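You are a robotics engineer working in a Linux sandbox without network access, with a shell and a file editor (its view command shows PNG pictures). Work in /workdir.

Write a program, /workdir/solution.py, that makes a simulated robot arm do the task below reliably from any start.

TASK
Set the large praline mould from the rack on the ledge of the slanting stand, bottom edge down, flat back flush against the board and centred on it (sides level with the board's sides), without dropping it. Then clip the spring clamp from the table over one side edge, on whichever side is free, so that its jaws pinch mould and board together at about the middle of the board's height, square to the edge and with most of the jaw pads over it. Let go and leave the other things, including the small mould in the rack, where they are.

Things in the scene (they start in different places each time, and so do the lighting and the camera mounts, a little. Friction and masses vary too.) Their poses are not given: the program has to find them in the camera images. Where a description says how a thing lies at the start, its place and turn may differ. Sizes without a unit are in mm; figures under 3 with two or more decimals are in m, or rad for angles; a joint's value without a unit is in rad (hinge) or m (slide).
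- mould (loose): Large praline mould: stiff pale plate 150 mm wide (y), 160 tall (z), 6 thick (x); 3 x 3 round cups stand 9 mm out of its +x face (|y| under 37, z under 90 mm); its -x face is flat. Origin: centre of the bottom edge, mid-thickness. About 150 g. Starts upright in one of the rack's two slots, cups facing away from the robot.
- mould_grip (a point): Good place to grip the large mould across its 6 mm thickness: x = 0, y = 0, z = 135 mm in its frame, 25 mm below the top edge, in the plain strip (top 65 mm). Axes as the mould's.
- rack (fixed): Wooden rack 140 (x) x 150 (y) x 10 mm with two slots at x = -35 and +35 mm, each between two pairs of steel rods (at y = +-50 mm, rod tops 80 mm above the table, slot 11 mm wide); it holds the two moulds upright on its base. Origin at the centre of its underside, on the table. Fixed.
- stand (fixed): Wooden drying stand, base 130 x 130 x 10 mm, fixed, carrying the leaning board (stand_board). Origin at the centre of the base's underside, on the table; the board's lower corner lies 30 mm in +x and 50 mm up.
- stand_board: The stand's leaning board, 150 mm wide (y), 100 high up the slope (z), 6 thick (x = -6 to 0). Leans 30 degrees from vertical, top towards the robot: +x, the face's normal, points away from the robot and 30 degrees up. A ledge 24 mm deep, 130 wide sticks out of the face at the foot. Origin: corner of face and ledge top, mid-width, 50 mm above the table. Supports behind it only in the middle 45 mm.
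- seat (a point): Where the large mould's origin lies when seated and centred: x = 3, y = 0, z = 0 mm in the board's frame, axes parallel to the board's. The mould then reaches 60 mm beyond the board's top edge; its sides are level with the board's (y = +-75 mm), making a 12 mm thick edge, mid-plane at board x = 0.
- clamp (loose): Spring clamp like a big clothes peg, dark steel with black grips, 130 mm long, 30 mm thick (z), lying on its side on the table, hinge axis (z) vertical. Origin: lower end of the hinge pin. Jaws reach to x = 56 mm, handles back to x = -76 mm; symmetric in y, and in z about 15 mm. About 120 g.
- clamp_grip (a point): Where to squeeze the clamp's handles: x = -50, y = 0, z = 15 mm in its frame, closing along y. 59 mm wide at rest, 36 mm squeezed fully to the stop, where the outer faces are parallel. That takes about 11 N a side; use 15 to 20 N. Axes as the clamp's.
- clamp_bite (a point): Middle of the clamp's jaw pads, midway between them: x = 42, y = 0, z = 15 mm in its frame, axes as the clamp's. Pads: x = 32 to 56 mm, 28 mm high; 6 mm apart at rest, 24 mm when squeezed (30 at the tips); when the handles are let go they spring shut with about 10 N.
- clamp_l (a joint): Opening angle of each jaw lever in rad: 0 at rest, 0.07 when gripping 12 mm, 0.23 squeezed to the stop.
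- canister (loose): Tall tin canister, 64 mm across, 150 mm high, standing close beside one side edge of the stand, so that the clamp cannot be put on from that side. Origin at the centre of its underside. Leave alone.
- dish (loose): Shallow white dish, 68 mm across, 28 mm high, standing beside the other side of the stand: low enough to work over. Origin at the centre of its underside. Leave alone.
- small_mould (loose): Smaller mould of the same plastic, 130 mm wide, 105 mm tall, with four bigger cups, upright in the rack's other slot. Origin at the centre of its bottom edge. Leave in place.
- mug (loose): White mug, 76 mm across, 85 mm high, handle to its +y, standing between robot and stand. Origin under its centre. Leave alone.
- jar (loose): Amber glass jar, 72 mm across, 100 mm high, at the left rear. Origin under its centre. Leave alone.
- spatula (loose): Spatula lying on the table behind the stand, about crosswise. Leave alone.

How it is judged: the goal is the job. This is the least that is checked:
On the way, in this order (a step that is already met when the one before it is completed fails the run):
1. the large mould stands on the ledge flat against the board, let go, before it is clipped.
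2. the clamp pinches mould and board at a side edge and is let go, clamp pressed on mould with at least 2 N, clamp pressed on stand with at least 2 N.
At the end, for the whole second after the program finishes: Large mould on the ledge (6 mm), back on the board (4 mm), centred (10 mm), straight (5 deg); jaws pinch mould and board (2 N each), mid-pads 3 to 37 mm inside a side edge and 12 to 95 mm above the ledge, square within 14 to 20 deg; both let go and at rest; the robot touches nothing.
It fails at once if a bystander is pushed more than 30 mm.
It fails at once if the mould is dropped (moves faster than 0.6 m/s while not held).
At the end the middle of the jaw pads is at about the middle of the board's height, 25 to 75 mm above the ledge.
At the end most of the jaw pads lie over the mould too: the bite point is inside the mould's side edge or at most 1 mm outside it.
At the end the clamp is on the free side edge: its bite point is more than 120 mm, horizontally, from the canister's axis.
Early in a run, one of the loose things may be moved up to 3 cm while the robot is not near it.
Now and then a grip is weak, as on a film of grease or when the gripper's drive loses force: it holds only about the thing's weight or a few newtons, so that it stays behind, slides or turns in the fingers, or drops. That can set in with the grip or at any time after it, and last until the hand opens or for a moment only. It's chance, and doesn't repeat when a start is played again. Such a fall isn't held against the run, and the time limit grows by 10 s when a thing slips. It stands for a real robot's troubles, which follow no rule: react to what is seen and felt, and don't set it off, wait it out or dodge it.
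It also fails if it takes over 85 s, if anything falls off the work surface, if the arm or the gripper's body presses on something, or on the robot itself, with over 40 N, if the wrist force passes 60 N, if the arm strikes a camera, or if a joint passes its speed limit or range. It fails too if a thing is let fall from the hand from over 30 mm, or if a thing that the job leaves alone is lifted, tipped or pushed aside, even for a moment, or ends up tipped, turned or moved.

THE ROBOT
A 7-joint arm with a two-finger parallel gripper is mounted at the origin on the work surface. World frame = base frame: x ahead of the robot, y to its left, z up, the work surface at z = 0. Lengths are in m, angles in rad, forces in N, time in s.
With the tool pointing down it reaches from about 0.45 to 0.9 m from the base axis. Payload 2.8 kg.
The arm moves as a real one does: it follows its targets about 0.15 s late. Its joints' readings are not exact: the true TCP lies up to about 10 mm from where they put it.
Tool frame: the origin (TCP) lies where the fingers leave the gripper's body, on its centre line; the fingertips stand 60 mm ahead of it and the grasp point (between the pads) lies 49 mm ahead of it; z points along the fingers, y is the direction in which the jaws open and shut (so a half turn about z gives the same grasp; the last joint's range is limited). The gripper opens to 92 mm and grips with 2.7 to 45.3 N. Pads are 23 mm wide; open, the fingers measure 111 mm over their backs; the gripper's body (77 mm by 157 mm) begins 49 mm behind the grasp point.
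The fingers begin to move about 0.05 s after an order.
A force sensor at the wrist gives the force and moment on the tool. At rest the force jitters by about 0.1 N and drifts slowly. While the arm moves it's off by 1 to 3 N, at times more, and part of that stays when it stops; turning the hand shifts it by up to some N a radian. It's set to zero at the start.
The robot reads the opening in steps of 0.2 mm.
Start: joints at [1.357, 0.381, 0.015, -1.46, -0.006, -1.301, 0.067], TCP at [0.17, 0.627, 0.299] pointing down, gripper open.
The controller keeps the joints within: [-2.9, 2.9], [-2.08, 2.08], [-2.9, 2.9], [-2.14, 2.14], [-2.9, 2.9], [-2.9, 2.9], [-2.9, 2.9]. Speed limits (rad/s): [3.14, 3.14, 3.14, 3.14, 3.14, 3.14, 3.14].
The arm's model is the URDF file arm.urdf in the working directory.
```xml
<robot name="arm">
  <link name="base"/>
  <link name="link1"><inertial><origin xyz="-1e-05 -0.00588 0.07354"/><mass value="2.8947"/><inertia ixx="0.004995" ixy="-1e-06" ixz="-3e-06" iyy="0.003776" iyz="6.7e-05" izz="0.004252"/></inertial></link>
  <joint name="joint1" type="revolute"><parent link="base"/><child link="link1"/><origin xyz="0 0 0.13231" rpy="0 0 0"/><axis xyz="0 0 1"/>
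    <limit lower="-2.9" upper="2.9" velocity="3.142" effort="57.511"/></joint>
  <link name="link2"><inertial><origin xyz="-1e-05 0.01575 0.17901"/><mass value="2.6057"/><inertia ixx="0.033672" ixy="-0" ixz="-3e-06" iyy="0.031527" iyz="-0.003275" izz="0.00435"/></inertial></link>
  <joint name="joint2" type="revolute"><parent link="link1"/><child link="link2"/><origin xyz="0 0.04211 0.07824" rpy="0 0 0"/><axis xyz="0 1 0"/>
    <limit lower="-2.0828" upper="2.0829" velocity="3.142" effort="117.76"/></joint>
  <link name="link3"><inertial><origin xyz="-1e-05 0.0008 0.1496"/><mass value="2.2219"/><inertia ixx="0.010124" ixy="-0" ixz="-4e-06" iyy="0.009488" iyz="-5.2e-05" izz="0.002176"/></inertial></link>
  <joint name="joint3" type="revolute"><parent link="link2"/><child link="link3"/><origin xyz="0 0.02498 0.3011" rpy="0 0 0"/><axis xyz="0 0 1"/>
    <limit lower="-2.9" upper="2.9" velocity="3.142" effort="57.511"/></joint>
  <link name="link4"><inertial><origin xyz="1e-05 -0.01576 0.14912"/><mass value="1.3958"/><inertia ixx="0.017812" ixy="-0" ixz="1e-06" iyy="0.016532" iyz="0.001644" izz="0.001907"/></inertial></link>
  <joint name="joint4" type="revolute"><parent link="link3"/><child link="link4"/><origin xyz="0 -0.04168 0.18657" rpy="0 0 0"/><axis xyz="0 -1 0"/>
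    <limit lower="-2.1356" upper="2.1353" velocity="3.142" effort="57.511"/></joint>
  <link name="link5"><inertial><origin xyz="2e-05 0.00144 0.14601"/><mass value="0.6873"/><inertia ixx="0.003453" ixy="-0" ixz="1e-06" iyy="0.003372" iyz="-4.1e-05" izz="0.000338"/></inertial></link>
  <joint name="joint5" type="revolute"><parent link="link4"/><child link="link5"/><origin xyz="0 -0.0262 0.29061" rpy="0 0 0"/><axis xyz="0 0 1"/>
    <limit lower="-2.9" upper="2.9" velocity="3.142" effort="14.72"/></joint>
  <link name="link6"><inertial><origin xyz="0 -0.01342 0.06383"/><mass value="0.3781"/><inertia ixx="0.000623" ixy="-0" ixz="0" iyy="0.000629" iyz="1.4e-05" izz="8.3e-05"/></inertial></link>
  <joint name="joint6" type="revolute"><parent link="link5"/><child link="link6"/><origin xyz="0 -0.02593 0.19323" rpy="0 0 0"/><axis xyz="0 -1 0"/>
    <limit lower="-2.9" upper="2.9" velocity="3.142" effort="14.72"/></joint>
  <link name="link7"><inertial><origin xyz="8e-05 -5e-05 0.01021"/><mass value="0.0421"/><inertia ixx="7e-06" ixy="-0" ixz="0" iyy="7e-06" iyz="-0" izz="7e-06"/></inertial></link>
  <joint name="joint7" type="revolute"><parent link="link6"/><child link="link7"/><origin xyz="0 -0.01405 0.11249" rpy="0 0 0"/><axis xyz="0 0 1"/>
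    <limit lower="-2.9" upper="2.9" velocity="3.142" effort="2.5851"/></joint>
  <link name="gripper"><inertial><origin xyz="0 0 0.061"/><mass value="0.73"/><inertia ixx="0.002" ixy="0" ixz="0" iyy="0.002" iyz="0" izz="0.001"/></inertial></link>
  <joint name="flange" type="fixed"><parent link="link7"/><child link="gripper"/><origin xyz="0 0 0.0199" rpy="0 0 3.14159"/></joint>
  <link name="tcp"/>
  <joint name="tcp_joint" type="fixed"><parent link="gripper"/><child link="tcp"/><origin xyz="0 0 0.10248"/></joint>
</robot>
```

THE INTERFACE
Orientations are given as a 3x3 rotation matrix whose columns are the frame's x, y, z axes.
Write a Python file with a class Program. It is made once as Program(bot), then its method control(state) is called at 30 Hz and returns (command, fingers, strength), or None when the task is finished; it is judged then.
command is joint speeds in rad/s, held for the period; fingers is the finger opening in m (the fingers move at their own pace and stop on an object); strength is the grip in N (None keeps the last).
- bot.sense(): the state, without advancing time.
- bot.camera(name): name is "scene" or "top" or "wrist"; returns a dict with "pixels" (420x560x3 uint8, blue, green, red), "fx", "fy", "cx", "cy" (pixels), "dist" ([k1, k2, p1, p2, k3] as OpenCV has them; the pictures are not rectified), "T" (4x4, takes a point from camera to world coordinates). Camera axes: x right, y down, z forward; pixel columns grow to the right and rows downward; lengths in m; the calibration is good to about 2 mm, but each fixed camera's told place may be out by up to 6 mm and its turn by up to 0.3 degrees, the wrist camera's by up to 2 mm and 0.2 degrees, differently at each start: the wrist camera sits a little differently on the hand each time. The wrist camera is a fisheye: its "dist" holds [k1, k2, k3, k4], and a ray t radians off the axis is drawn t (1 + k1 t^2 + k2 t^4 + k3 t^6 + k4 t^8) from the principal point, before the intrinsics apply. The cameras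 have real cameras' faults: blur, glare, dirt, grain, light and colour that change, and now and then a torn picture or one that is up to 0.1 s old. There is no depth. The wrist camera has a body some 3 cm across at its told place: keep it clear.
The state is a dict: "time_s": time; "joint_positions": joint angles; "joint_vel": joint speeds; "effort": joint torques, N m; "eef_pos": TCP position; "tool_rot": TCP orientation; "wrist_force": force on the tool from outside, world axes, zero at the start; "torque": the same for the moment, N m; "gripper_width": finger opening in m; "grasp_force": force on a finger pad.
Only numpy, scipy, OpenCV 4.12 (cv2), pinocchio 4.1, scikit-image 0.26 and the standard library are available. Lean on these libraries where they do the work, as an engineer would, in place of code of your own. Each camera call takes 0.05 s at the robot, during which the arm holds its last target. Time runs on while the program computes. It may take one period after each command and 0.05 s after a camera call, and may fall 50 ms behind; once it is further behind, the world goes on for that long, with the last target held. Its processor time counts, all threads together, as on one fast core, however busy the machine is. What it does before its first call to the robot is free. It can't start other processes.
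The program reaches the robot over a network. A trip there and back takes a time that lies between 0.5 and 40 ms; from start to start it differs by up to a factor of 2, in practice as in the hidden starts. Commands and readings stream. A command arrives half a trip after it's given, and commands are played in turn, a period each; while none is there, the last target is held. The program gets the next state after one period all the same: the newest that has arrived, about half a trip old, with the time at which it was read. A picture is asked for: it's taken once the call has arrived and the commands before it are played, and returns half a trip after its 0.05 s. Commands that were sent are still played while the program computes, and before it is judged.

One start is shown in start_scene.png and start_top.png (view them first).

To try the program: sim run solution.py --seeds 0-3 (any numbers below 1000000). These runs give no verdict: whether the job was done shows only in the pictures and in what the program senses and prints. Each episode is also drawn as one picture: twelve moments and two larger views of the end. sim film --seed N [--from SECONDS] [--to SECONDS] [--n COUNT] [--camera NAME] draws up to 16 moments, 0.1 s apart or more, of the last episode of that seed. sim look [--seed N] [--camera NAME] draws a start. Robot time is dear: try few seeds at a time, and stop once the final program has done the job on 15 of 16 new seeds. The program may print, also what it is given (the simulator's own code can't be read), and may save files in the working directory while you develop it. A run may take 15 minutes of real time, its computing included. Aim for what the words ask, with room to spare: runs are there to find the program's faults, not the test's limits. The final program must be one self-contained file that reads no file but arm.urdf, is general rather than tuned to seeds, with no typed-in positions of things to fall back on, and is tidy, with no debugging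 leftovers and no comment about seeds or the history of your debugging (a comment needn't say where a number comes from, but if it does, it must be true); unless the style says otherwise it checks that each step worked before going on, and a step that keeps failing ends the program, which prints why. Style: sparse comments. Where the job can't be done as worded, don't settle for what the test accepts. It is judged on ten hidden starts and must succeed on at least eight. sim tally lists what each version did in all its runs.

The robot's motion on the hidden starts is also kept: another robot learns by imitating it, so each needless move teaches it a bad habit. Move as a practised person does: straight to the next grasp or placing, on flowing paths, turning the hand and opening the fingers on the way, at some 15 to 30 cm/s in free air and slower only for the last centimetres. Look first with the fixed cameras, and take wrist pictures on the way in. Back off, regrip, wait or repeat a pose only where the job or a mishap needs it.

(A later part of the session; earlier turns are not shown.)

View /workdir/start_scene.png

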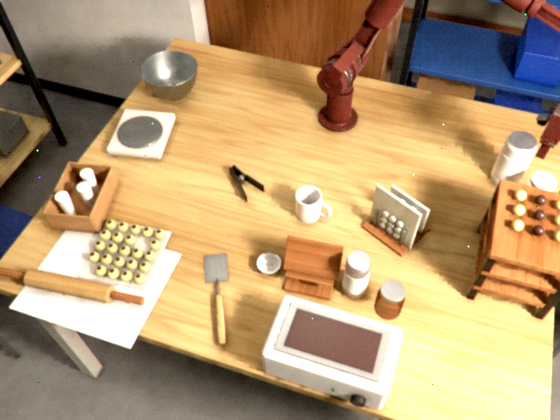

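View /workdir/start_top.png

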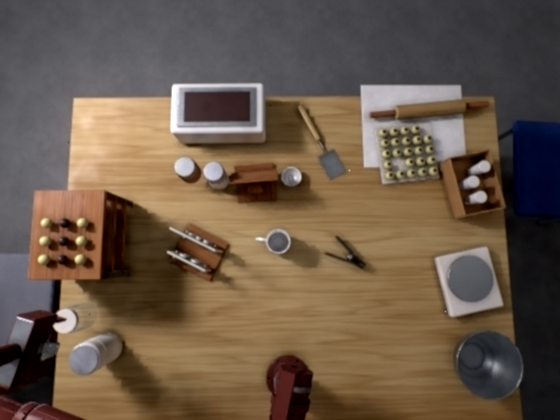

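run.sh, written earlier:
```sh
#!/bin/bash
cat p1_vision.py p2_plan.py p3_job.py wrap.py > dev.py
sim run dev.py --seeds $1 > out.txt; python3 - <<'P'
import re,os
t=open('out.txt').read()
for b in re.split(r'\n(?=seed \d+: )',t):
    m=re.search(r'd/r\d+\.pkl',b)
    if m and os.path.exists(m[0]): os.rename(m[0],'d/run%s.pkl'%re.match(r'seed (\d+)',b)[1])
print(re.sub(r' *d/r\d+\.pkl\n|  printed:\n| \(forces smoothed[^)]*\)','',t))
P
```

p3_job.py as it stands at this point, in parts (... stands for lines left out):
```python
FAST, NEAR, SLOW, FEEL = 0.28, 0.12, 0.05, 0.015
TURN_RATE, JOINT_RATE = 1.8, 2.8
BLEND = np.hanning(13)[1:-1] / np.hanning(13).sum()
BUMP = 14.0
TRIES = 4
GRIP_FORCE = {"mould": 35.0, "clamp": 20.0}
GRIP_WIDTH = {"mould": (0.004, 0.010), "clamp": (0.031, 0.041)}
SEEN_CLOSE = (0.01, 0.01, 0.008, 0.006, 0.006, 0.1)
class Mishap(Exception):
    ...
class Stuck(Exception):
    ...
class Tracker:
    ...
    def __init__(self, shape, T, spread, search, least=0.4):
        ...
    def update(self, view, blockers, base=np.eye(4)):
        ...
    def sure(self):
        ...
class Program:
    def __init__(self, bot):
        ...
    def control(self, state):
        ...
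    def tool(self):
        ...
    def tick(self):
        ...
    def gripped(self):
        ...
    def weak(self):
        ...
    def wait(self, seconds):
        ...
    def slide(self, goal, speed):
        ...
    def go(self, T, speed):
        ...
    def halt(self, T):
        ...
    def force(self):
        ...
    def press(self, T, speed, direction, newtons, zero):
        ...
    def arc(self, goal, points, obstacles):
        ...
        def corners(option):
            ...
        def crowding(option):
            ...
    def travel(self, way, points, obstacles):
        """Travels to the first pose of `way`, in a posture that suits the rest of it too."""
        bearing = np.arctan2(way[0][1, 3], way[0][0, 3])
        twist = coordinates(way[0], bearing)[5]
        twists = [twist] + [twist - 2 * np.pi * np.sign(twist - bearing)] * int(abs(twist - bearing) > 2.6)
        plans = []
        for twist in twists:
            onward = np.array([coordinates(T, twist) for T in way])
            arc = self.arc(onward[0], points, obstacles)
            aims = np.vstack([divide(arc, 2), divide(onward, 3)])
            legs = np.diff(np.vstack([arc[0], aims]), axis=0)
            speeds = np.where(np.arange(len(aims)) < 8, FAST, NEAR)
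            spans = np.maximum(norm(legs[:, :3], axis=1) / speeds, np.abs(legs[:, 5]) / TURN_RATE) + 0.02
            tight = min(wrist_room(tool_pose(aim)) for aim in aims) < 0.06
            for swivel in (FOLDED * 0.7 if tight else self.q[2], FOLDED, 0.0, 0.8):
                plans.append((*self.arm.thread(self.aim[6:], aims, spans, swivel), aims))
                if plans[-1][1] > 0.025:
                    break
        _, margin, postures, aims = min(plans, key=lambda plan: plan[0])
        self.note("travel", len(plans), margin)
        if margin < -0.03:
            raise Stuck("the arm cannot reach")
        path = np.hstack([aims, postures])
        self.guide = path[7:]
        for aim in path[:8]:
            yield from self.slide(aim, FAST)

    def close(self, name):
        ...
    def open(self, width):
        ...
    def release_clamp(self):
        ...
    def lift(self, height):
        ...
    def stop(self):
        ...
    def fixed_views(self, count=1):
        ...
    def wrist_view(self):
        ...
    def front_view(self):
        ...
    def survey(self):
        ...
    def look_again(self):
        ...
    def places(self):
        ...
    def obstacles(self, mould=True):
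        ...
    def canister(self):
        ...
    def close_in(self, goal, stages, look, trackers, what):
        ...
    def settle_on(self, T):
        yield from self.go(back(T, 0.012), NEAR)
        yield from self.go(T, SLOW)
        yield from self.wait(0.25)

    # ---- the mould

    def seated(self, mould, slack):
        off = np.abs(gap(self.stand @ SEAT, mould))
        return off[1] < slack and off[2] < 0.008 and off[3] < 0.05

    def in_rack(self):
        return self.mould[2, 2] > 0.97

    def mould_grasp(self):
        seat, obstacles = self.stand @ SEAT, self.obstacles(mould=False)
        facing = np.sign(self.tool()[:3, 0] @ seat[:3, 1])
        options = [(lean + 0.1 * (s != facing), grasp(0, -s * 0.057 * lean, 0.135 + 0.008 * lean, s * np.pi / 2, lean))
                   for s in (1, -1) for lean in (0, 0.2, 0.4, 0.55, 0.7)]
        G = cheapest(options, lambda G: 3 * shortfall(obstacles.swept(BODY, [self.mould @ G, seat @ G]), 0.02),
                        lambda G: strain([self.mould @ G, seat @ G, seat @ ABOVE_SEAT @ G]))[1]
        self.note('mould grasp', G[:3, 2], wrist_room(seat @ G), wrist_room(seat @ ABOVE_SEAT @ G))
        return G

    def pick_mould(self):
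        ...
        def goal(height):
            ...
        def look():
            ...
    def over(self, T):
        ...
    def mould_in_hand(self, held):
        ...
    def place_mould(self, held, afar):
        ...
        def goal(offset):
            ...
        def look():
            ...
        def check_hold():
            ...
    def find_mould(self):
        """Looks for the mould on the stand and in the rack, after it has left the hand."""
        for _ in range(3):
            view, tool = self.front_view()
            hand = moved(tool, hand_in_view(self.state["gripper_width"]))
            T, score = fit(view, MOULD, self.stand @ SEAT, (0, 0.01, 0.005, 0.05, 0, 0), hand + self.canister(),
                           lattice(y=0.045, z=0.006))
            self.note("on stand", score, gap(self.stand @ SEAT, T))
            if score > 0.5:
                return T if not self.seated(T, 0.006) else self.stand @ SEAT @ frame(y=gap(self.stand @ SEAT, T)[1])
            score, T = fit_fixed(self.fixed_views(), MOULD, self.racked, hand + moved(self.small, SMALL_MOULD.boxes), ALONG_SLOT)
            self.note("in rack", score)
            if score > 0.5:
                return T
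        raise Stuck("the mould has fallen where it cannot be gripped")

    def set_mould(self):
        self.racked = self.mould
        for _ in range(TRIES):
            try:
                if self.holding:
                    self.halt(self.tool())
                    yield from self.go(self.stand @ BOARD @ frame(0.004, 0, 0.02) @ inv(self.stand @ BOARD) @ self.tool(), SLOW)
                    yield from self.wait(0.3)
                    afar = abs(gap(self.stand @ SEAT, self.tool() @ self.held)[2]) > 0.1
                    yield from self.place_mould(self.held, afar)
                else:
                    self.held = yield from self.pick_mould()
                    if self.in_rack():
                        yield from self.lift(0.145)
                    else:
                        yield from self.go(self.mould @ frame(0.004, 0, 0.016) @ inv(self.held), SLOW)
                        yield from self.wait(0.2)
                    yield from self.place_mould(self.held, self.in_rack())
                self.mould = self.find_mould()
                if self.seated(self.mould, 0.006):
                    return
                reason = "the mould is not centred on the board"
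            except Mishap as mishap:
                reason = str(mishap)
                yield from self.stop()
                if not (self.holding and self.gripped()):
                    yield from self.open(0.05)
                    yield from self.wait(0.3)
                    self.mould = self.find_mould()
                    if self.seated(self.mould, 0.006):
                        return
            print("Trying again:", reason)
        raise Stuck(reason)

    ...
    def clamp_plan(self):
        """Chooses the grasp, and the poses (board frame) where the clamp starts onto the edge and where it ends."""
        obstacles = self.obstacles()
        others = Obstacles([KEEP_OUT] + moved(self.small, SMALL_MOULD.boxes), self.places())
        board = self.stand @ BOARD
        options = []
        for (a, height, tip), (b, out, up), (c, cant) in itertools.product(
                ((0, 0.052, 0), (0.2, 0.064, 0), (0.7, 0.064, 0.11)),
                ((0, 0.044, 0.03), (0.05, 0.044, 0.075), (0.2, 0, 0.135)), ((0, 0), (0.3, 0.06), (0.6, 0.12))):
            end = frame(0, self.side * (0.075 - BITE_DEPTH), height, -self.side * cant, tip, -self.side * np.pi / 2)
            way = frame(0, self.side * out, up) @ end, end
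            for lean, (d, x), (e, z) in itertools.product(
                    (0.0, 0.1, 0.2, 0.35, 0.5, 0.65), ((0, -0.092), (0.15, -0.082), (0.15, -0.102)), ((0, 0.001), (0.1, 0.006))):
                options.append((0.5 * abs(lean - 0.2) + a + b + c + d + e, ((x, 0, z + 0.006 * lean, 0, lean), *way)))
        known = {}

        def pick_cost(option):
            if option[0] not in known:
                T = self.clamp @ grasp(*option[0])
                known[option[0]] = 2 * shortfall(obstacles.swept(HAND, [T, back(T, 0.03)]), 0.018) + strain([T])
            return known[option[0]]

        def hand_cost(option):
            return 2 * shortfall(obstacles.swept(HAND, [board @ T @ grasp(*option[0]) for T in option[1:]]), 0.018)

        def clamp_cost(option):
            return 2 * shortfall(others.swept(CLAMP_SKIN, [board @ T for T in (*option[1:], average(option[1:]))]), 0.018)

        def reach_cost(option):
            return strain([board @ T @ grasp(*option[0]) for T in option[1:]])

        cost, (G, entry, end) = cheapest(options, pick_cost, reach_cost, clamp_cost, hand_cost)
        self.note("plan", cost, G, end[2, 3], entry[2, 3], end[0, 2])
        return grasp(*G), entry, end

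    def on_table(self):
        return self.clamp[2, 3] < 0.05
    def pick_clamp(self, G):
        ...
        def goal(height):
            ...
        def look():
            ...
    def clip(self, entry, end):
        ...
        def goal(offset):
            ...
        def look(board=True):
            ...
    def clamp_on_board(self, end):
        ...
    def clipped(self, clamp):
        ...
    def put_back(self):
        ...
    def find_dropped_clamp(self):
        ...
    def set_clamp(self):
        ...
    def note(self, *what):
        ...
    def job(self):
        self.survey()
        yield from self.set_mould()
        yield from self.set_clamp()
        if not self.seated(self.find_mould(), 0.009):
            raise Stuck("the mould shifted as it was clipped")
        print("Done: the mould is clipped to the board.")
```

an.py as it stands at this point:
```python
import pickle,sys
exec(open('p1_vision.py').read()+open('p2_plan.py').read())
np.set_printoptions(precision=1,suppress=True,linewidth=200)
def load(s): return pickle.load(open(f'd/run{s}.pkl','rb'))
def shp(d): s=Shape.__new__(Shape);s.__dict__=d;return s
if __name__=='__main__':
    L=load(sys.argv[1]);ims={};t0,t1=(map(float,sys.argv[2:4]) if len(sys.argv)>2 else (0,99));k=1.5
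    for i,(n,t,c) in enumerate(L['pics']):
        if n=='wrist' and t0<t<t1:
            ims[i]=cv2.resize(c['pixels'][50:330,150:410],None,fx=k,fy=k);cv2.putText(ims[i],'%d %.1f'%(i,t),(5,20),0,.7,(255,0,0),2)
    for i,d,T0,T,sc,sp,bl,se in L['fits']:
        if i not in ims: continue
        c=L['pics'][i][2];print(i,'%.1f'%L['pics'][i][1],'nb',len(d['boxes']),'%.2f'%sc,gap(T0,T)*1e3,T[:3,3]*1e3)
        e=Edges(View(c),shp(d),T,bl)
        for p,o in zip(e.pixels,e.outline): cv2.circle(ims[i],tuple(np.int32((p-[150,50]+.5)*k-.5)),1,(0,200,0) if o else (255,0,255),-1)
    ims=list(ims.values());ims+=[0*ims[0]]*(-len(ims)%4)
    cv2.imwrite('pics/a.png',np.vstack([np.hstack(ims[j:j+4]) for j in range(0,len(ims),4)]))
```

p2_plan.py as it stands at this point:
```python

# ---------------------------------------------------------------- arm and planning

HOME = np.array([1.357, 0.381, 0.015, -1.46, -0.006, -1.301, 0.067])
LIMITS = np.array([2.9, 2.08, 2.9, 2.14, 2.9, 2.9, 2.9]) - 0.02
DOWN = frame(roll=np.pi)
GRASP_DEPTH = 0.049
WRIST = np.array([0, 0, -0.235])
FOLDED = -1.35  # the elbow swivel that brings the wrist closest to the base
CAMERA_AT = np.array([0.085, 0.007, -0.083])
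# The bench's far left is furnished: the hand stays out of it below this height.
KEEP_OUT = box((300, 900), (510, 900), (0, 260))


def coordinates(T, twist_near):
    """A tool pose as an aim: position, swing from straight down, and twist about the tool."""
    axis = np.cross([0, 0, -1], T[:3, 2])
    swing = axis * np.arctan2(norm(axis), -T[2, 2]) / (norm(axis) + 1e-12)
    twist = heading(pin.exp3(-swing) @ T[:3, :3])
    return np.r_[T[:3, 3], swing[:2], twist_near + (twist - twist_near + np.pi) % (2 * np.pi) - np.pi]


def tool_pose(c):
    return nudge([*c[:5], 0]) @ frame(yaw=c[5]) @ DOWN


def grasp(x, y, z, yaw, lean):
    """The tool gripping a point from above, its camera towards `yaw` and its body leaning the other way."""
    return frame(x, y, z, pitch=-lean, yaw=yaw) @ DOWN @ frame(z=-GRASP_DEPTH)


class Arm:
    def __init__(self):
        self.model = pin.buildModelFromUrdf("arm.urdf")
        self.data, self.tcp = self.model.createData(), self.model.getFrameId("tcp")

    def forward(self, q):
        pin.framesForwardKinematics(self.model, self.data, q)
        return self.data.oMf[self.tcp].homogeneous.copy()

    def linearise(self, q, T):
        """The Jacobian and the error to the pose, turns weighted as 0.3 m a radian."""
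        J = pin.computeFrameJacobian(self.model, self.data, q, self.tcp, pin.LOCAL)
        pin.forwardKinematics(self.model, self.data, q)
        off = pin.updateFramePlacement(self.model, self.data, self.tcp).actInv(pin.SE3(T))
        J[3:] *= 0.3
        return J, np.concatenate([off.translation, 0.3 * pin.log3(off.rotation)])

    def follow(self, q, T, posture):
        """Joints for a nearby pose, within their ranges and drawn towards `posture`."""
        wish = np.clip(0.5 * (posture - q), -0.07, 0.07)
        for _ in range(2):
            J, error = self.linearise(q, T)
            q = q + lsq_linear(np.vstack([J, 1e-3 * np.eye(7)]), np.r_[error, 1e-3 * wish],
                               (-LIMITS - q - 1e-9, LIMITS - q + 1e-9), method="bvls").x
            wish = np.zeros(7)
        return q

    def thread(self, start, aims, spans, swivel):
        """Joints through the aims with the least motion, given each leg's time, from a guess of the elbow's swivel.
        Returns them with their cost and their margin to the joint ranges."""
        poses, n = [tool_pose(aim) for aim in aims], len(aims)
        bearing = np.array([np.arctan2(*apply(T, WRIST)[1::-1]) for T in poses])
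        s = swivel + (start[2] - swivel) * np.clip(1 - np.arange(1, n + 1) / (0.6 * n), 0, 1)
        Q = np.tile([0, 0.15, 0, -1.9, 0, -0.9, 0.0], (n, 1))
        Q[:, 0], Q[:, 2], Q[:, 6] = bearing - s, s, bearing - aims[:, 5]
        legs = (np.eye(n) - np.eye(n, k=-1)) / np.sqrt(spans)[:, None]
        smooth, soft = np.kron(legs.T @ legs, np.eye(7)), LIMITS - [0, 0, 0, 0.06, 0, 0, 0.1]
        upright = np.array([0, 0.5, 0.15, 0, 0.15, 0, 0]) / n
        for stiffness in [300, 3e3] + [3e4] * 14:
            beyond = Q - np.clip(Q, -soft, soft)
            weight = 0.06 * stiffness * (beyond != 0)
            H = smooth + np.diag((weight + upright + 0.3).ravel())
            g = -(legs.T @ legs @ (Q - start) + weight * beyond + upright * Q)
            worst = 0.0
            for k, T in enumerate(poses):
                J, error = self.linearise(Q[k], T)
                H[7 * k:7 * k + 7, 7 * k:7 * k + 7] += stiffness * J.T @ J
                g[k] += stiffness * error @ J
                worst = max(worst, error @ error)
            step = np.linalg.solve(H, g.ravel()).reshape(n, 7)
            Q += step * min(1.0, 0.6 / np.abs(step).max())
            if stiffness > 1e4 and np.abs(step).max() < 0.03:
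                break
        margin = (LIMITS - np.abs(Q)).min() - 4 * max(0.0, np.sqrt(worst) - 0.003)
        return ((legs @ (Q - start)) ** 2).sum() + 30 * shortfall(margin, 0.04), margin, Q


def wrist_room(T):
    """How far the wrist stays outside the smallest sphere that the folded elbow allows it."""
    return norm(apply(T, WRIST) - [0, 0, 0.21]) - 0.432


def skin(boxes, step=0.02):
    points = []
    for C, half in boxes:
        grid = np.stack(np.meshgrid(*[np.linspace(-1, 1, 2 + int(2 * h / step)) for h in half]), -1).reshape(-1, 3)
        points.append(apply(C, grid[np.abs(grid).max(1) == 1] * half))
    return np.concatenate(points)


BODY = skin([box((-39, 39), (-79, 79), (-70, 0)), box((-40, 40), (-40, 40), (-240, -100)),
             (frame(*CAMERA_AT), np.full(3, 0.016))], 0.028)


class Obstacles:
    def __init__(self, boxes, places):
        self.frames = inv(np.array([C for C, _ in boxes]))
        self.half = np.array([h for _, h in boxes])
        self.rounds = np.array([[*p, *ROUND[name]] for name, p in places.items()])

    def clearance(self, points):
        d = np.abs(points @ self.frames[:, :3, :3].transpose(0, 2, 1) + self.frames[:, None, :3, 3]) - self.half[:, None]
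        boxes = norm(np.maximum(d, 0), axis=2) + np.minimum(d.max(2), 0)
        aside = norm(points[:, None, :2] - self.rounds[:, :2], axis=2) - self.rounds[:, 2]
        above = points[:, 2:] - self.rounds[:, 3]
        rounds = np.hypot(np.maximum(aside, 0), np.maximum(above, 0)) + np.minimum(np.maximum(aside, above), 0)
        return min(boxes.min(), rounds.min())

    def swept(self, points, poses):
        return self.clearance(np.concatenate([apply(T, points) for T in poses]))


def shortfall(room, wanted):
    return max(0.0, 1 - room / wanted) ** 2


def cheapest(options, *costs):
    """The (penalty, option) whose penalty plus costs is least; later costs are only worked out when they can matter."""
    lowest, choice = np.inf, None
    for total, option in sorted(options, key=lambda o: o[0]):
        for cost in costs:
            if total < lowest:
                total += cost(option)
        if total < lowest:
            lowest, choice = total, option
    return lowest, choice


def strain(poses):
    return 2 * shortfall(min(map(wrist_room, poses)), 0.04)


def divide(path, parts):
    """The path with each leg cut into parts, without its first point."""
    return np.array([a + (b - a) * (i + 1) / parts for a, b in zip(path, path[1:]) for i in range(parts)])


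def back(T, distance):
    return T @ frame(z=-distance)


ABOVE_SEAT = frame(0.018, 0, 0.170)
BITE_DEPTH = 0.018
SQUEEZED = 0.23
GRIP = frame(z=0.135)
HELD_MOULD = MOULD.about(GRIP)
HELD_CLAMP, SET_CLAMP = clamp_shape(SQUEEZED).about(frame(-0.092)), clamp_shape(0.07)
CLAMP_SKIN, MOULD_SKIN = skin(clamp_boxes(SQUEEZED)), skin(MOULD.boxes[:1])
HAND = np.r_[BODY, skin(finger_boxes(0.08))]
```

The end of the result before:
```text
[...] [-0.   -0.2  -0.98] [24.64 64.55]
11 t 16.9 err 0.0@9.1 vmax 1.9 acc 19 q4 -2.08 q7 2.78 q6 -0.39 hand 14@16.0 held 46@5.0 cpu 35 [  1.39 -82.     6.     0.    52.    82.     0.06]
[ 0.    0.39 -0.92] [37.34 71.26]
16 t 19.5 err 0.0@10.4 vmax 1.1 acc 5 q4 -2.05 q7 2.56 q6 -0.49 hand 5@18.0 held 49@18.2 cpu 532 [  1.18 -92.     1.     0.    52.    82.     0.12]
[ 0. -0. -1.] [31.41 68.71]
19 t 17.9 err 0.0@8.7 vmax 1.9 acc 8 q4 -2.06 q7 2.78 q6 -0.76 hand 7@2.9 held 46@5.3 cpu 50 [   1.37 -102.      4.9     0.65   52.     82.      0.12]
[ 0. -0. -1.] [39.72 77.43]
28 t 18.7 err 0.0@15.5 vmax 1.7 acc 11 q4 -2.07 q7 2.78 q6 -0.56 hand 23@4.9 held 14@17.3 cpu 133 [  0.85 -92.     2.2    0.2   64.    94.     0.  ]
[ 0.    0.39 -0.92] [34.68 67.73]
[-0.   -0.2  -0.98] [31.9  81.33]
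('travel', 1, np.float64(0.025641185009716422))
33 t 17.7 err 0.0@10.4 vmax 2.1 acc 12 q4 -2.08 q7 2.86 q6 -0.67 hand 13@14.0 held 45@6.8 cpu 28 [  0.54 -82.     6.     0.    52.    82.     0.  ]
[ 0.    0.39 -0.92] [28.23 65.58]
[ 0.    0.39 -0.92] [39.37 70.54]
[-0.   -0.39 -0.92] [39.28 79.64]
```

```bash
cd /workdir; export OMP_NUM_THREADS=1 OPENBLAS_NUM_THREADS=1
sed 's/^        self.note("travel", len(plans), margin)/        if margin<0: print([p[1] for p in plans],postures,aims,[wrist_room(tool_pose(a)) for a in aims][7:])/' p3_job.py > p3t.py; sed 's/p3_job/p3t/' mock.py > mockt.py; python3 mockt.py 2 | head -32
```

```text
[np.float64(-0.030092110188060198), np.float64(-0.030108267589638776), np.float64(-0.03011644989775701), np.float64(-0.030560662198532665)] [[ 1.04  1.08 -1.17 -1.32  0.8  -1.96  2.77]
 [ 1.03  0.97 -1.17 -1.27  0.72 -2.04  2.78]
 [ 0.97  0.54 -0.95 -1.57  0.5  -1.6   1.71]
 [ 0.68  0.16 -0.69 -1.81  0.36 -1.27  0.55]
 [ 0.08  0.   -0.41 -1.96  0.52 -1.14 -0.95]
 [-0.59  0.05 -0.15 -1.99  0.84 -1.25 -2.57]
 [-0.69  0.08 -0.06 -2.03  0.87 -1.21 -2.7 ]
 [-0.78  0.12  0.03 -2.07  0.89 -1.17 -2.8 ]
 [-0.87  0.15  0.15 -2.08  0.89 -1.12 -2.8 ]
 [-0.95  0.2   0.27 -2.08  0.89 -1.06 -2.81]
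 [-1.03  0.24  0.37 -2.09  0.88 -1.   -2.81]
 [-0.98  0.25  0.36 -2.09  0.89 -0.97 -2.81]
 [-0.92  0.27  0.33 -2.1   0.92 -0.94 -2.81]
 [-0.87  0.28  0.31 -2.1   0.94 -0.91 -2.81]] [[ 0.5   0.25  0.21 -0.12  0.63 -2.9 ]
 [ 0.49  0.24  0.29 -0.11  0.61 -2.86]
 [ 0.47  0.14  0.29  0.06  0.33 -1.77]
 [ 0.45  0.03  0.29  0.24  0.05 -0.68]
 [ 0.43 -0.08  0.29  0.41 -0.24  0.41]
 [ 0.41 -0.19  0.29  0.58 -0.52  1.5 ]
 [ 0.41 -0.19  0.26  0.59 -0.53  1.55]
 [ 0.41 -0.19  0.22  0.6  -0.55  1.59]
 [ 0.42 -0.19  0.2   0.6  -0.55  1.59]
 [ 0.44 -0.19  0.18  0.6  -0.55  1.59]
 [ 0.45 -0.19  0.16  0.6  -0.55  1.59]
 [ 0.46 -0.18  0.15  0.6  -0.55  1.59]
 [ 0.46 -0.17  0.14  0.6  -0.55  1.59]
 [ 0.47 -0.15  0.13  0.6  -0.55  1.59]] [np.float64(0.03774423399920063), np.float64(0.03827441441512536), np.float64(0.040138119972834174), np.float64(0.04331966486720884), np.float64(0.03748028710031287), np.float64(0.03224661373491028), np.float64(0.02763933575695182)]
Stopped: the arm cannot reach
 2 t 13.3 err 0.1@7.3 vmax 2.2 acc 38 q4 -2.04 q7 2.88 q6 -0.86 hand 2@12.5 held 57@7.4 cpu 53 [  1.96 -92.     4.9    0.65  52.    82.     0.  ]
0.0 [ 1.36  0.38  0.01 -1.46 -0.01 -1.3   0.07] [0.17 0.63 0.3 ] 0.0
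0.1 [ 1.36  0.38  0.01 -1.47 -0.   -1.3   0.08] [0.17 0.62 0.3 ] 0.0
0.2 [ 1.36  0.36 -0.   -1.49  0.   -1.3   0.12] [0.18 0.61 0.3 ] 0.0
Exception ignored on flushing sys.stdout:
BrokenPipeError: [Errno 32] Broken pipe
```

```bash
cd /workdir; export OMP_NUM_THREADS=1 OPENBLAS_NUM_THREADS=1
python3 - <<'E'
s=open('p2_plan.py').read()
s=s.replace('''def wrist_room''','''def twists(T):
    """The two twists that give a pose, the one that leaves the last joint nearer mid-range first."""
    bearing = np.arctan2(T[1, 3], T[0, 3])
    twist = coordinates(T, bearing)[5]
    return [twist, twist - 2 * np.pi * np.sign(twist - bearing)][:1 + (abs(twist - bearing) > 1.7)]


def wrist_room''')
s=s.replace('''

def twists''','''
    def strain(self, poses):
        """A cost for poses, taken in turn, that are near or beyond the inner limit of reach."""
        room = min(map(wrist_room, poses))
        if room > 0.05:
            return 0.0
        margin = -1.0
        for twist, swivel in itertools.product(twists(poses[0]), (FOLDED, 0.0)):
            if margin < 0.045 and room > -0.03:
                aims = np.array([coordinates(T, twist) for T in poses])
                start = np.array([1.0, 0.3, swivel, -2, 0, -0.7, 0])
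                margin = max(margin, self.thread(start, aims, np.r_[50, np.full(len(poses) - 1, 0.5)], swivel)[1])
        return shortfall(room + 0.02, 0.05) + min(2 * shortfall(margin, 0.045), 20)


def twists''',1)
a=s.index("def strain(poses)");b=s.index("def divide");s=s[:a]+s[b:]
open('p2_plan.py','w').write(s)
s=open('p3_job.py').read()
s=s.replace("strain([self.mould @ G, seat @ G, seat @ ABOVE_SEAT @ G])","self.arm.strain([self.mould @ G]) + self.arm.strain([seat @ ABOVE_SEAT @ G, seat @ G])").replace("+ strain([T])","+ self.arm.strain([T])").replace("return strain([board","return self.arm.strain([board")
s=s.replace("pick_cost, reach_cost, clamp_cost, hand_cost","pick_cost, clamp_cost, hand_cost, reach_cost")
a=s.index("        bearing = np.arctan2(way");b=s.index("        plans = []");s=s[:a]+s[b:]
s=s.replace('''        for twist in twists:
''','''        for twist in twists(way[0]):
            if plans and plans[-1][1] > 0.025 and abs(twist - np.arctan2(way[0][1, 3], way[0][0, 3])) > 3.7:
                break
''')
open('p3_job.py','w').write(s)
E
python3 mock.py | grep -v Done | awk '{split($5,a,"@"); if ($2!="t"||a[1]>0.5||$9>15||$11<-2.10||NF>23) print}'
```

```text
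[-0.   -0.39 -0.92] [21.67 64.58]
('travel', 1, np.float64(0.02724572795881664))
 2 t 20.1 err 0.0@8.0 vmax 2.0 acc 15 q4 -2.09 q7 2.84 q6 -0.67 hand 2@13.6 held 30@17.9 cpu 505 [  2.04 -92.     4.     0.5   52.    82.     0.06]
[ 0. -0. -1.] [11.45 53.2 ]
('travel', 4, np.float64(-0.042120138183394704))
Stopped: the arm cannot reach
 4 t 20.6 err 0.0@16.0 vmax 1.9 acc 9 q4 -2.07 q7 2.25 q6 -0.41 hand -1@13.0 held 5@18.6 cpu 70 [  3.31 -92.     6.6    0.1   52.   187.     0.  ]
 6 t 19.0 err 0.0@15.9 vmax 2.3 acc 13 q4 -2.09 q7 2.78 q6 -0.32 hand -3@13.8 held 16@16.6 cpu 40 [  3.31 -82.     6.     0.    52.    82.     0.  ]
[ 0.    0.2  -0.98] [17.49 59.13]
 9 t 19.1 err 0.0@10.7 vmax 1.9 acc 8 q4 -2.07 q7 2.56 q6 -0.43 hand 13@17.2 held 47@17.8 cpu 45 [  0.33 -92.     6.     0.    52.    82.     0.  ]
[ 0. -0. -1.] [ 9.78 52.35]
('travel', 4, np.float64(-0.10252650277766409))
Stopped: the arm cannot reach
[ 0. -0. -1.] [ 6.05 49.05]
('travel', 4, np.float64(-0.0690411636106913))
Stopped: the arm cannot reach
[ 0. -0. -1.] [31.41 68.71]
[-0.   -0.2  -0.98] [13.67 63.73]
19 t 17.9 err 0.0@4.9 vmax 1.9 acc 8 q4 -2.06 q7 2.78 q6 -0.60 hand 16@3.4 held 45@5.3 cpu 824 [  0.88 -92.     4.9    0.65  52.    82.     0.12]
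[ 0. -0. -1.] [39.72 77.43]
28 t 18.7 err 0.0@15.5 vmax 1.7 acc 11 q4 -2.07 q7 2.78 q6 -0.56 hand 23@4.9 held 14@17.3 cpu 116 [  0.85 -92.     2.2    0.2   64.    94.     0.  ]
[ 0. -0. -1.] [11.3  52.77]
('travel', 3, np.float64(0.033600439845919025))
29 t 16.2 err 0.6@8.8 vmax 2.8 acc 48 q4 -2.11 q7 2.71 q6 -0.45 hand 23@3.6 held 47@14.8 cpu 17 
[ 0. -0. -1.] [10.37 52.25]
('travel', 4, np.float64(-0.019489041329023626))
32 t 19.5 err 0.2@9.1 vmax 2.8 acc 50 q4 -2.11 q7 2.78 q6 -0.46 hand 23@4.0 held 38@4.8 cpu 28 
[-0.   -0.2  -0.98] [31.9  81.33]
('travel', 1, np.float64(0.025641185009716422))
33 t 17.7 err 0.0@10.4 vmax 2.1 acc 12 q4 -2.08 q7 2.86 q6 -0.67 hand 13@14.0 held 45@6.8 cpu 28 [  0.54 -82.     6.     0.    52.    82.     0.  ]
[ 0.    0.39 -0.92] [28.23 65.58]
[ 0. -0. -1.] [21.56 60.54]
[-0.   -0.39 -0.92] [39.28 79.64]
[ 0. -0. -1.] [ 0.37 44.58]
('travel', 4, np.float64(-0.13130909192666582))
Stopped: the arm cannot reach
```

```bash
cd /workdir; export OMP_NUM_THREADS=1 OPENBLAS_NUM_THREADS=1
sed -i 's/return shortfall(room + 0.02, 0.05) + min/return 2 * shortfall(room, 0.038) + min/' p2_plan.py
python3 mock.py | grep -v Done | awk '{split($5,a,"@"); if (($2!="t" && $1!~/^\[/)||a[1]>0.5||($2=="t"&&($9>15||$11<-2.10||NF>23))) print}'
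python3 - <<'E'
s=open('p3_job.py').read()
# the wrist camera judges centring as the hand leaves
s=s.replace('''                self.mould = self.find_mould()
                if self.seated(self.mould, 0.006):
                    return
                reason''','''                self.mould = self.find_mould()
                if self.seated(self.mould):
                    return
                reason''').replace("if self.seated(self.mould, 0.006):","if self.seated(self.mould):")
s=s.replace('''    def seated(self, mould, slack):
        off = np.abs(gap(self.stand @ SEAT, mould))
        return off[1] < slack and off[2] < 0.008 and off[3] < 0.05
''','''    def seated(self, mould):
        off = np.abs(gap(self.stand @ SEAT, mould))
        return off[1] < 0.008 and off[2] < 0.012 and off[3] < 0.06
''').replace("return T if not self.seated(T, 0.006) else self.stand @ SEAT @ frame(y=gap(self.stand @ SEAT, T)[1])","return self.stand @ SEAT if self.seated(T) else T").replace("self.seated(self.find_mould(), 0.009)","self.seated(self.find_mould())")
open('p3_job.py','w').write(s)
E
./run.sh 2,3,5,7 || true
```

```text
 2 t 20.1 err 0.1@7.3 vmax 2.2 acc 38 q4 -2.09 q7 2.88 q6 -0.86 hand 2@13.6 held 30@17.8 cpu 785 [  2.2  -92.     4.9    0.65  52.    82.     0.06]
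 4 t 20.6 err 0.0@16.0 vmax 1.9 acc 9 q4 -2.07 q7 2.25 q6 -0.41 hand -1@13.0 held 5@18.6 cpu 73 [  3.31 -92.     6.6    0.1   52.   187.     0.  ]
 6 t 19.0 err 0.0@16.0 vmax 1.7 acc 11 q4 -2.08 q7 2.78 q6 -0.36 hand -3@13.8 held 17@16.6 cpu 53 [  3.58 -82.     6.     0.    52.    82.     0.06]
 9 t 19.5 err 0.0@11.3 vmax 1.7 acc 7 q4 -2.06 q7 2.60 q6 -0.43 hand 8@5.6 held 47@18.2 cpu 47 [  0.33 -92.     6.     0.    52.    82.     0.  ]
[-0.   -0.2  -0.98] [24.64 64.55]
11 t 16.9 err 0.0@9.1 vmax 1.9 acc 19 q4 -2.08 q7 2.78 q6 -0.39 hand 14@16.0 held 46@5.0 cpu 95 [  1.32 -82.     6.     0.    52.    82.     0.06]
[ 0.    0.39 -0.92] [37.34 71.26]
16 t 19.5 err 0.0@10.4 vmax 1.1 acc 5 q4 -2.05 q7 2.56 q6 -0.49 hand 5@18.0 held 49@18.2 cpu 506 [  1.18 -92.     1.     0.    52.    82.     0.12]
[ 0. -0. -1.] [31.41 68.71]
[-0.   -0.2  -0.98] [13.67 63.73]
19 t 17.7 err 0.0@4.9 vmax 1.9 acc 8 q4 -2.06 q7 2.78 q6 -0.60 hand 16@3.4 held 45@5.3 cpu 1283 [   1.32 -102.      4.9     0.65   52.     82.      0.12]
[ 0. -0. -1.] [39.72 77.43]
28 t 18.7 err 0.0@15.5 vmax 1.7 acc 11 q4 -2.07 q7 2.78 q6 -0.56 hand 23@4.9 held 14@17.3 cpu 115 [  0.85 -92.     2.2    0.2   64.    94.     0.  ]
[ 0.    0.39 -0.92] [34.68 67.73]
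[-0.   -0.2  -0.98] [31.9  81.33]
('travel', 1, np.float64(0.025641185009716422))
33 t 17.7 err 0.0@10.4 vmax 2.1 acc 12 q4 -2.08 q7 2.86 q6 -0.67 hand 13@14.0 held 45@6.8 cpu 26 [  0.54 -82.     6.     0.    52.    82.     0.  ]
[ 0.    0.39 -0.92] [28.23 65.58]
[ 0. -0. -1.] [21.56 60.54]
[-0.   -0.39 -0.92] [39.28 79.64]
seed 2: ran (29.15 s, 2.5 s of it while the program computed)
  peaks: {'wrist_N': 7.54, 'joint_speed': 0.6}
    0.0 survey 0.591 0.689 0.36 0.49177086
    0.0 mould grasp [-0.  -0.5 -0.9] 0.048 0.083
    0.0 travel 1 0.109
    7.4 travel 1 0.06
    9.6 in hand 0.717 [ -0.   -3.1  -1.5 -13.9  -0.   -0. ]
    10.7 ledge [ 4.  -0.2  8.3 -0.1 -3.1 -3. ]
    11.3 board True [ 4.3  0.2  8.  -1.5 -6.9 -2.9]
    11.5 on stand 0.681 [-0.  -4.6  3.2 -2.9 -0.  -0. ]
    11.5 again 0.499 [-18.1 -10.7  -0.    0.    0.  -31.7]
    11.5 plan 1.349 [-0.092, 0.0, 0.005, 0.0, 0.65] 0.052 0.082 0.12
    13.2 travel 2 0.097
    16.8 travel 1 0.079
    21.3 unsure board's edge
    21.5 held [ 6.2  0.4 -1.  -0.1  0.8  3.8]
    24.1 on board 0.325 [  -6.1    2.   -39.4   -2.9 -139.4    8.2]
    24.1 on board 0.318 [  -6.4    2.   -38.2   -3.1 -148.2   11.6]
    24.1 on board 0.328 [  -5.8    2.   -39.2   -2.2 -127.4    7. ]
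    Trying again: the clamp does not sit well on the edge
    24.1 where it was 0.098
    24.1 dropped 0.38272095 [514.1 -81.5  15. ]
    24.1 travel 1 0.16
    26.2 where it was 0.052
    26.2 dropped 0.39627314 [515.3 -79.9  15. ]
    26.2 travel 1 0.316
    Stopped: the clamp has fallen where it cannot be gripped
seed 3: ran (47.92 s, 1.02 s of it while the program computed)
  peaks: {'wrist_N': 4.97, 'joint_speed': 0.68}
    0.0 survey 0.634 0.71 0.339 0.540389
    0.0 mould grasp [-0.  -0.4 -0.9] 0.044 0.077
    0.0 travel 1 0.172
    7.3 travel 1 0.058
    9.5 in hand 0.608 [-0.   0.3 -2.7  4.1 -0.  -0. ]
    10.7 ledge [1.8 0.8 5.7 0.7 0.4 1. ]
    11.3 board True [ 1.2  1.3  5.7  3.  -4.8 -3.6]
    11.6 on stand 0.564 [-0.  -0.4  2.8 -9.7 -0.  -0. ]
    11.6 again 0.534 [  5.2 -19.9  -0.   -0.   -0.   19.9]
    11.6 plan 0.063 [-0.092, 0.0, 0.002, 0.0, 0.1] 0.052 0.082 0.0
    12.2 travel 1 0.06
    16.4 travel 1 0.074
    19.4 held [  6.1   0.5   1.4 -12.7 -28.   -7.1]
    22.0 on board 0.639 [ -7.7  -0.4 -30.4  -1.6 276.2  -8.3]
    Trying again: the clamp does not sit well on the edge
    25.1 travel 1 0.07
    27.2 held [  4.9   1.1  -1.3 -14.1  12.   -6.5]
    29.8 on board 0.617 [ -8.9  -0.3 -31.2  -2.5 301.1  -2.2]
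    Trying again: the clamp does not sit well on the edge
    29.8 travel 1 0.059
    33.8 travel 1 0.146
    35.7 held [  4.1  -0.7  -0.5 -13.4  -3.    3.9]
    38.3 on board 0.666 [-10.5  -0.5 -33.3  -5.  322.9  -8.2]
    Trying again: the clamp does not sit well on the edge
    38.3 travel 1 0.079
    42.0 travel 1 0.1
    43.9 held [  4.1  -0.9  -1.7 -12.  -12.6  10.3]
    46.5 on board 0.516 [ -7.5  -0.1 -25.5   1.  213.5 -11.3]
    Trying again: the clamp does not sit well on the edge
    Stopped: the clamp does not sit well on the edge
seed 5: ran (19.25 s, 0.89 s of it while the program computed)
  peaks: {'wrist_N': 18.13, 'joint_speed': 0.32}
    0.0 survey 0.619 0.661 0.342 0.46273217
    0.0 mould grasp [ 0. -0. -1.] 0.051 0.084
    0.0 travel 1 0.212
    7.5 travel 1 0.059
    9.2 in hand 0.816 [ 0.  -2.3  3.9 -0.8 -0.   0. ]
    10.8 ledge [ 1.2  0.7 -1.5  0.7  0.1  1. ]
    Trying again: the hand met something
    11.8 in hand 0.806 [ 0.  -2.9  1.3 -3.  -0.   0. ]
    13.1 ledge [ 1.7 -0.2 -1.5 -0.1 -0.2 -0.5]
    Trying again: the hand met something
    14.1 in hand 0.802 [ 0.  -3.2  1.3 -6.3 -0.   0. ]
    15.3 ledge [ 1.7  0.1 -1.5  0.1 -0.2 -0.2]
    Trying again: the hand met something
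    16.4 in hand 0.802 [ 0.  -3.   1.4 -2.2 -0.   0. ]
    17.7 ledge [ 1.9  0.  -1.5  0.3 -0.5 -0.2]
    Trying again: the hand met something
    Stopped: the hand met something
seed 7: ran (48.09 s, 1.04 s of it while the program computed)
  peaks: {'wrist_N': 12.77, 'joint_speed': 0.54}
    0.0 survey 0.569 0.723 0.378 0.56235194
    0.0 mould grasp [ 0. -0. -1.] 0.068 0.104
    0.0 travel 1 0.213
    7.4 travel 1 0.059
    9.8 in hand 0.645 [ -0.    1.1   7.9 -16.5  -0.   -0. ]
    11.6 ledge [ 1.3 -0.2 -3.2 -0.3  0.   2.7]
    12.2 board True [ 0.8  0.  -3.1 -0.2 -1.2  1.2]
    12.3 on stand 0.727 [-0.   1.5  4.2 -3.7  0.  -0. ]
    12.3 again 0.368 [  4.6 -18.2  -0.   -0.   -0.  -29.4]
    12.3 plan 0.072 [-0.092, 0.0, 0.002, 0.0, 0.2] 0.052 0.082 0.0
    13.0 travel 1 0.093
    17.2 travel 1 0.094
    19.5 unsure board's edge
    19.7 unsure board's edge
    20.0 unsure board's edge
    20.2 held [  5.    0.5  -0.7 -11.4 -17.2   5.8]
    22.8 on board 0.651 [-14.    0.1 -39.9  -8.6 367.8  -5.2]
    Trying again: the clamp does not sit well on the edge
    22.8 travel 1 0.137
    26.3 travel 1 0.099
    28.2 held [  3.9  -0.6  -0.8 -10.4  84.3 -12.5]
    30.8 on board 0.624 [-11.7   0.5 -33.6 -10.4 313.3  -3.4]
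    Trying again: the clamp does not sit well on the edge
    30.8 travel 1 0.123
    34.3 travel 1 0.129
    36.2 held [  2.9  -0.5   0.3 -13.2  -4.7   3.9]
    38.8 on board 0.655 [-11.2   0.3 -32.5  -8.4 308.2 -12.7]
    Trying again: the clamp does not sit well on the edge
    42.0 travel 1 0.097
    43.9 unsure board's edge
    44.1 held [  0.8  -0.3  -0.3 -13.    9.7  -0. ]
    46.7 on board 0.645 [-13.4   0.3 -37.9  -9.5 358.4  -9.8]
    Trying again: the clamp does not sit well on the edge
    Stopped: the clamp does not sit well on the edge
seed 2 drawn, picture: /workdir/pics/film_56_2.png
seed 3 drawn, picture: /workdir/pics/film_56_3.png
seed 5 drawn, picture: /workdir/pics/film_56_5.png
seed 7 drawn, picture: /workdir/pics/film_56_7.png
4 run
```

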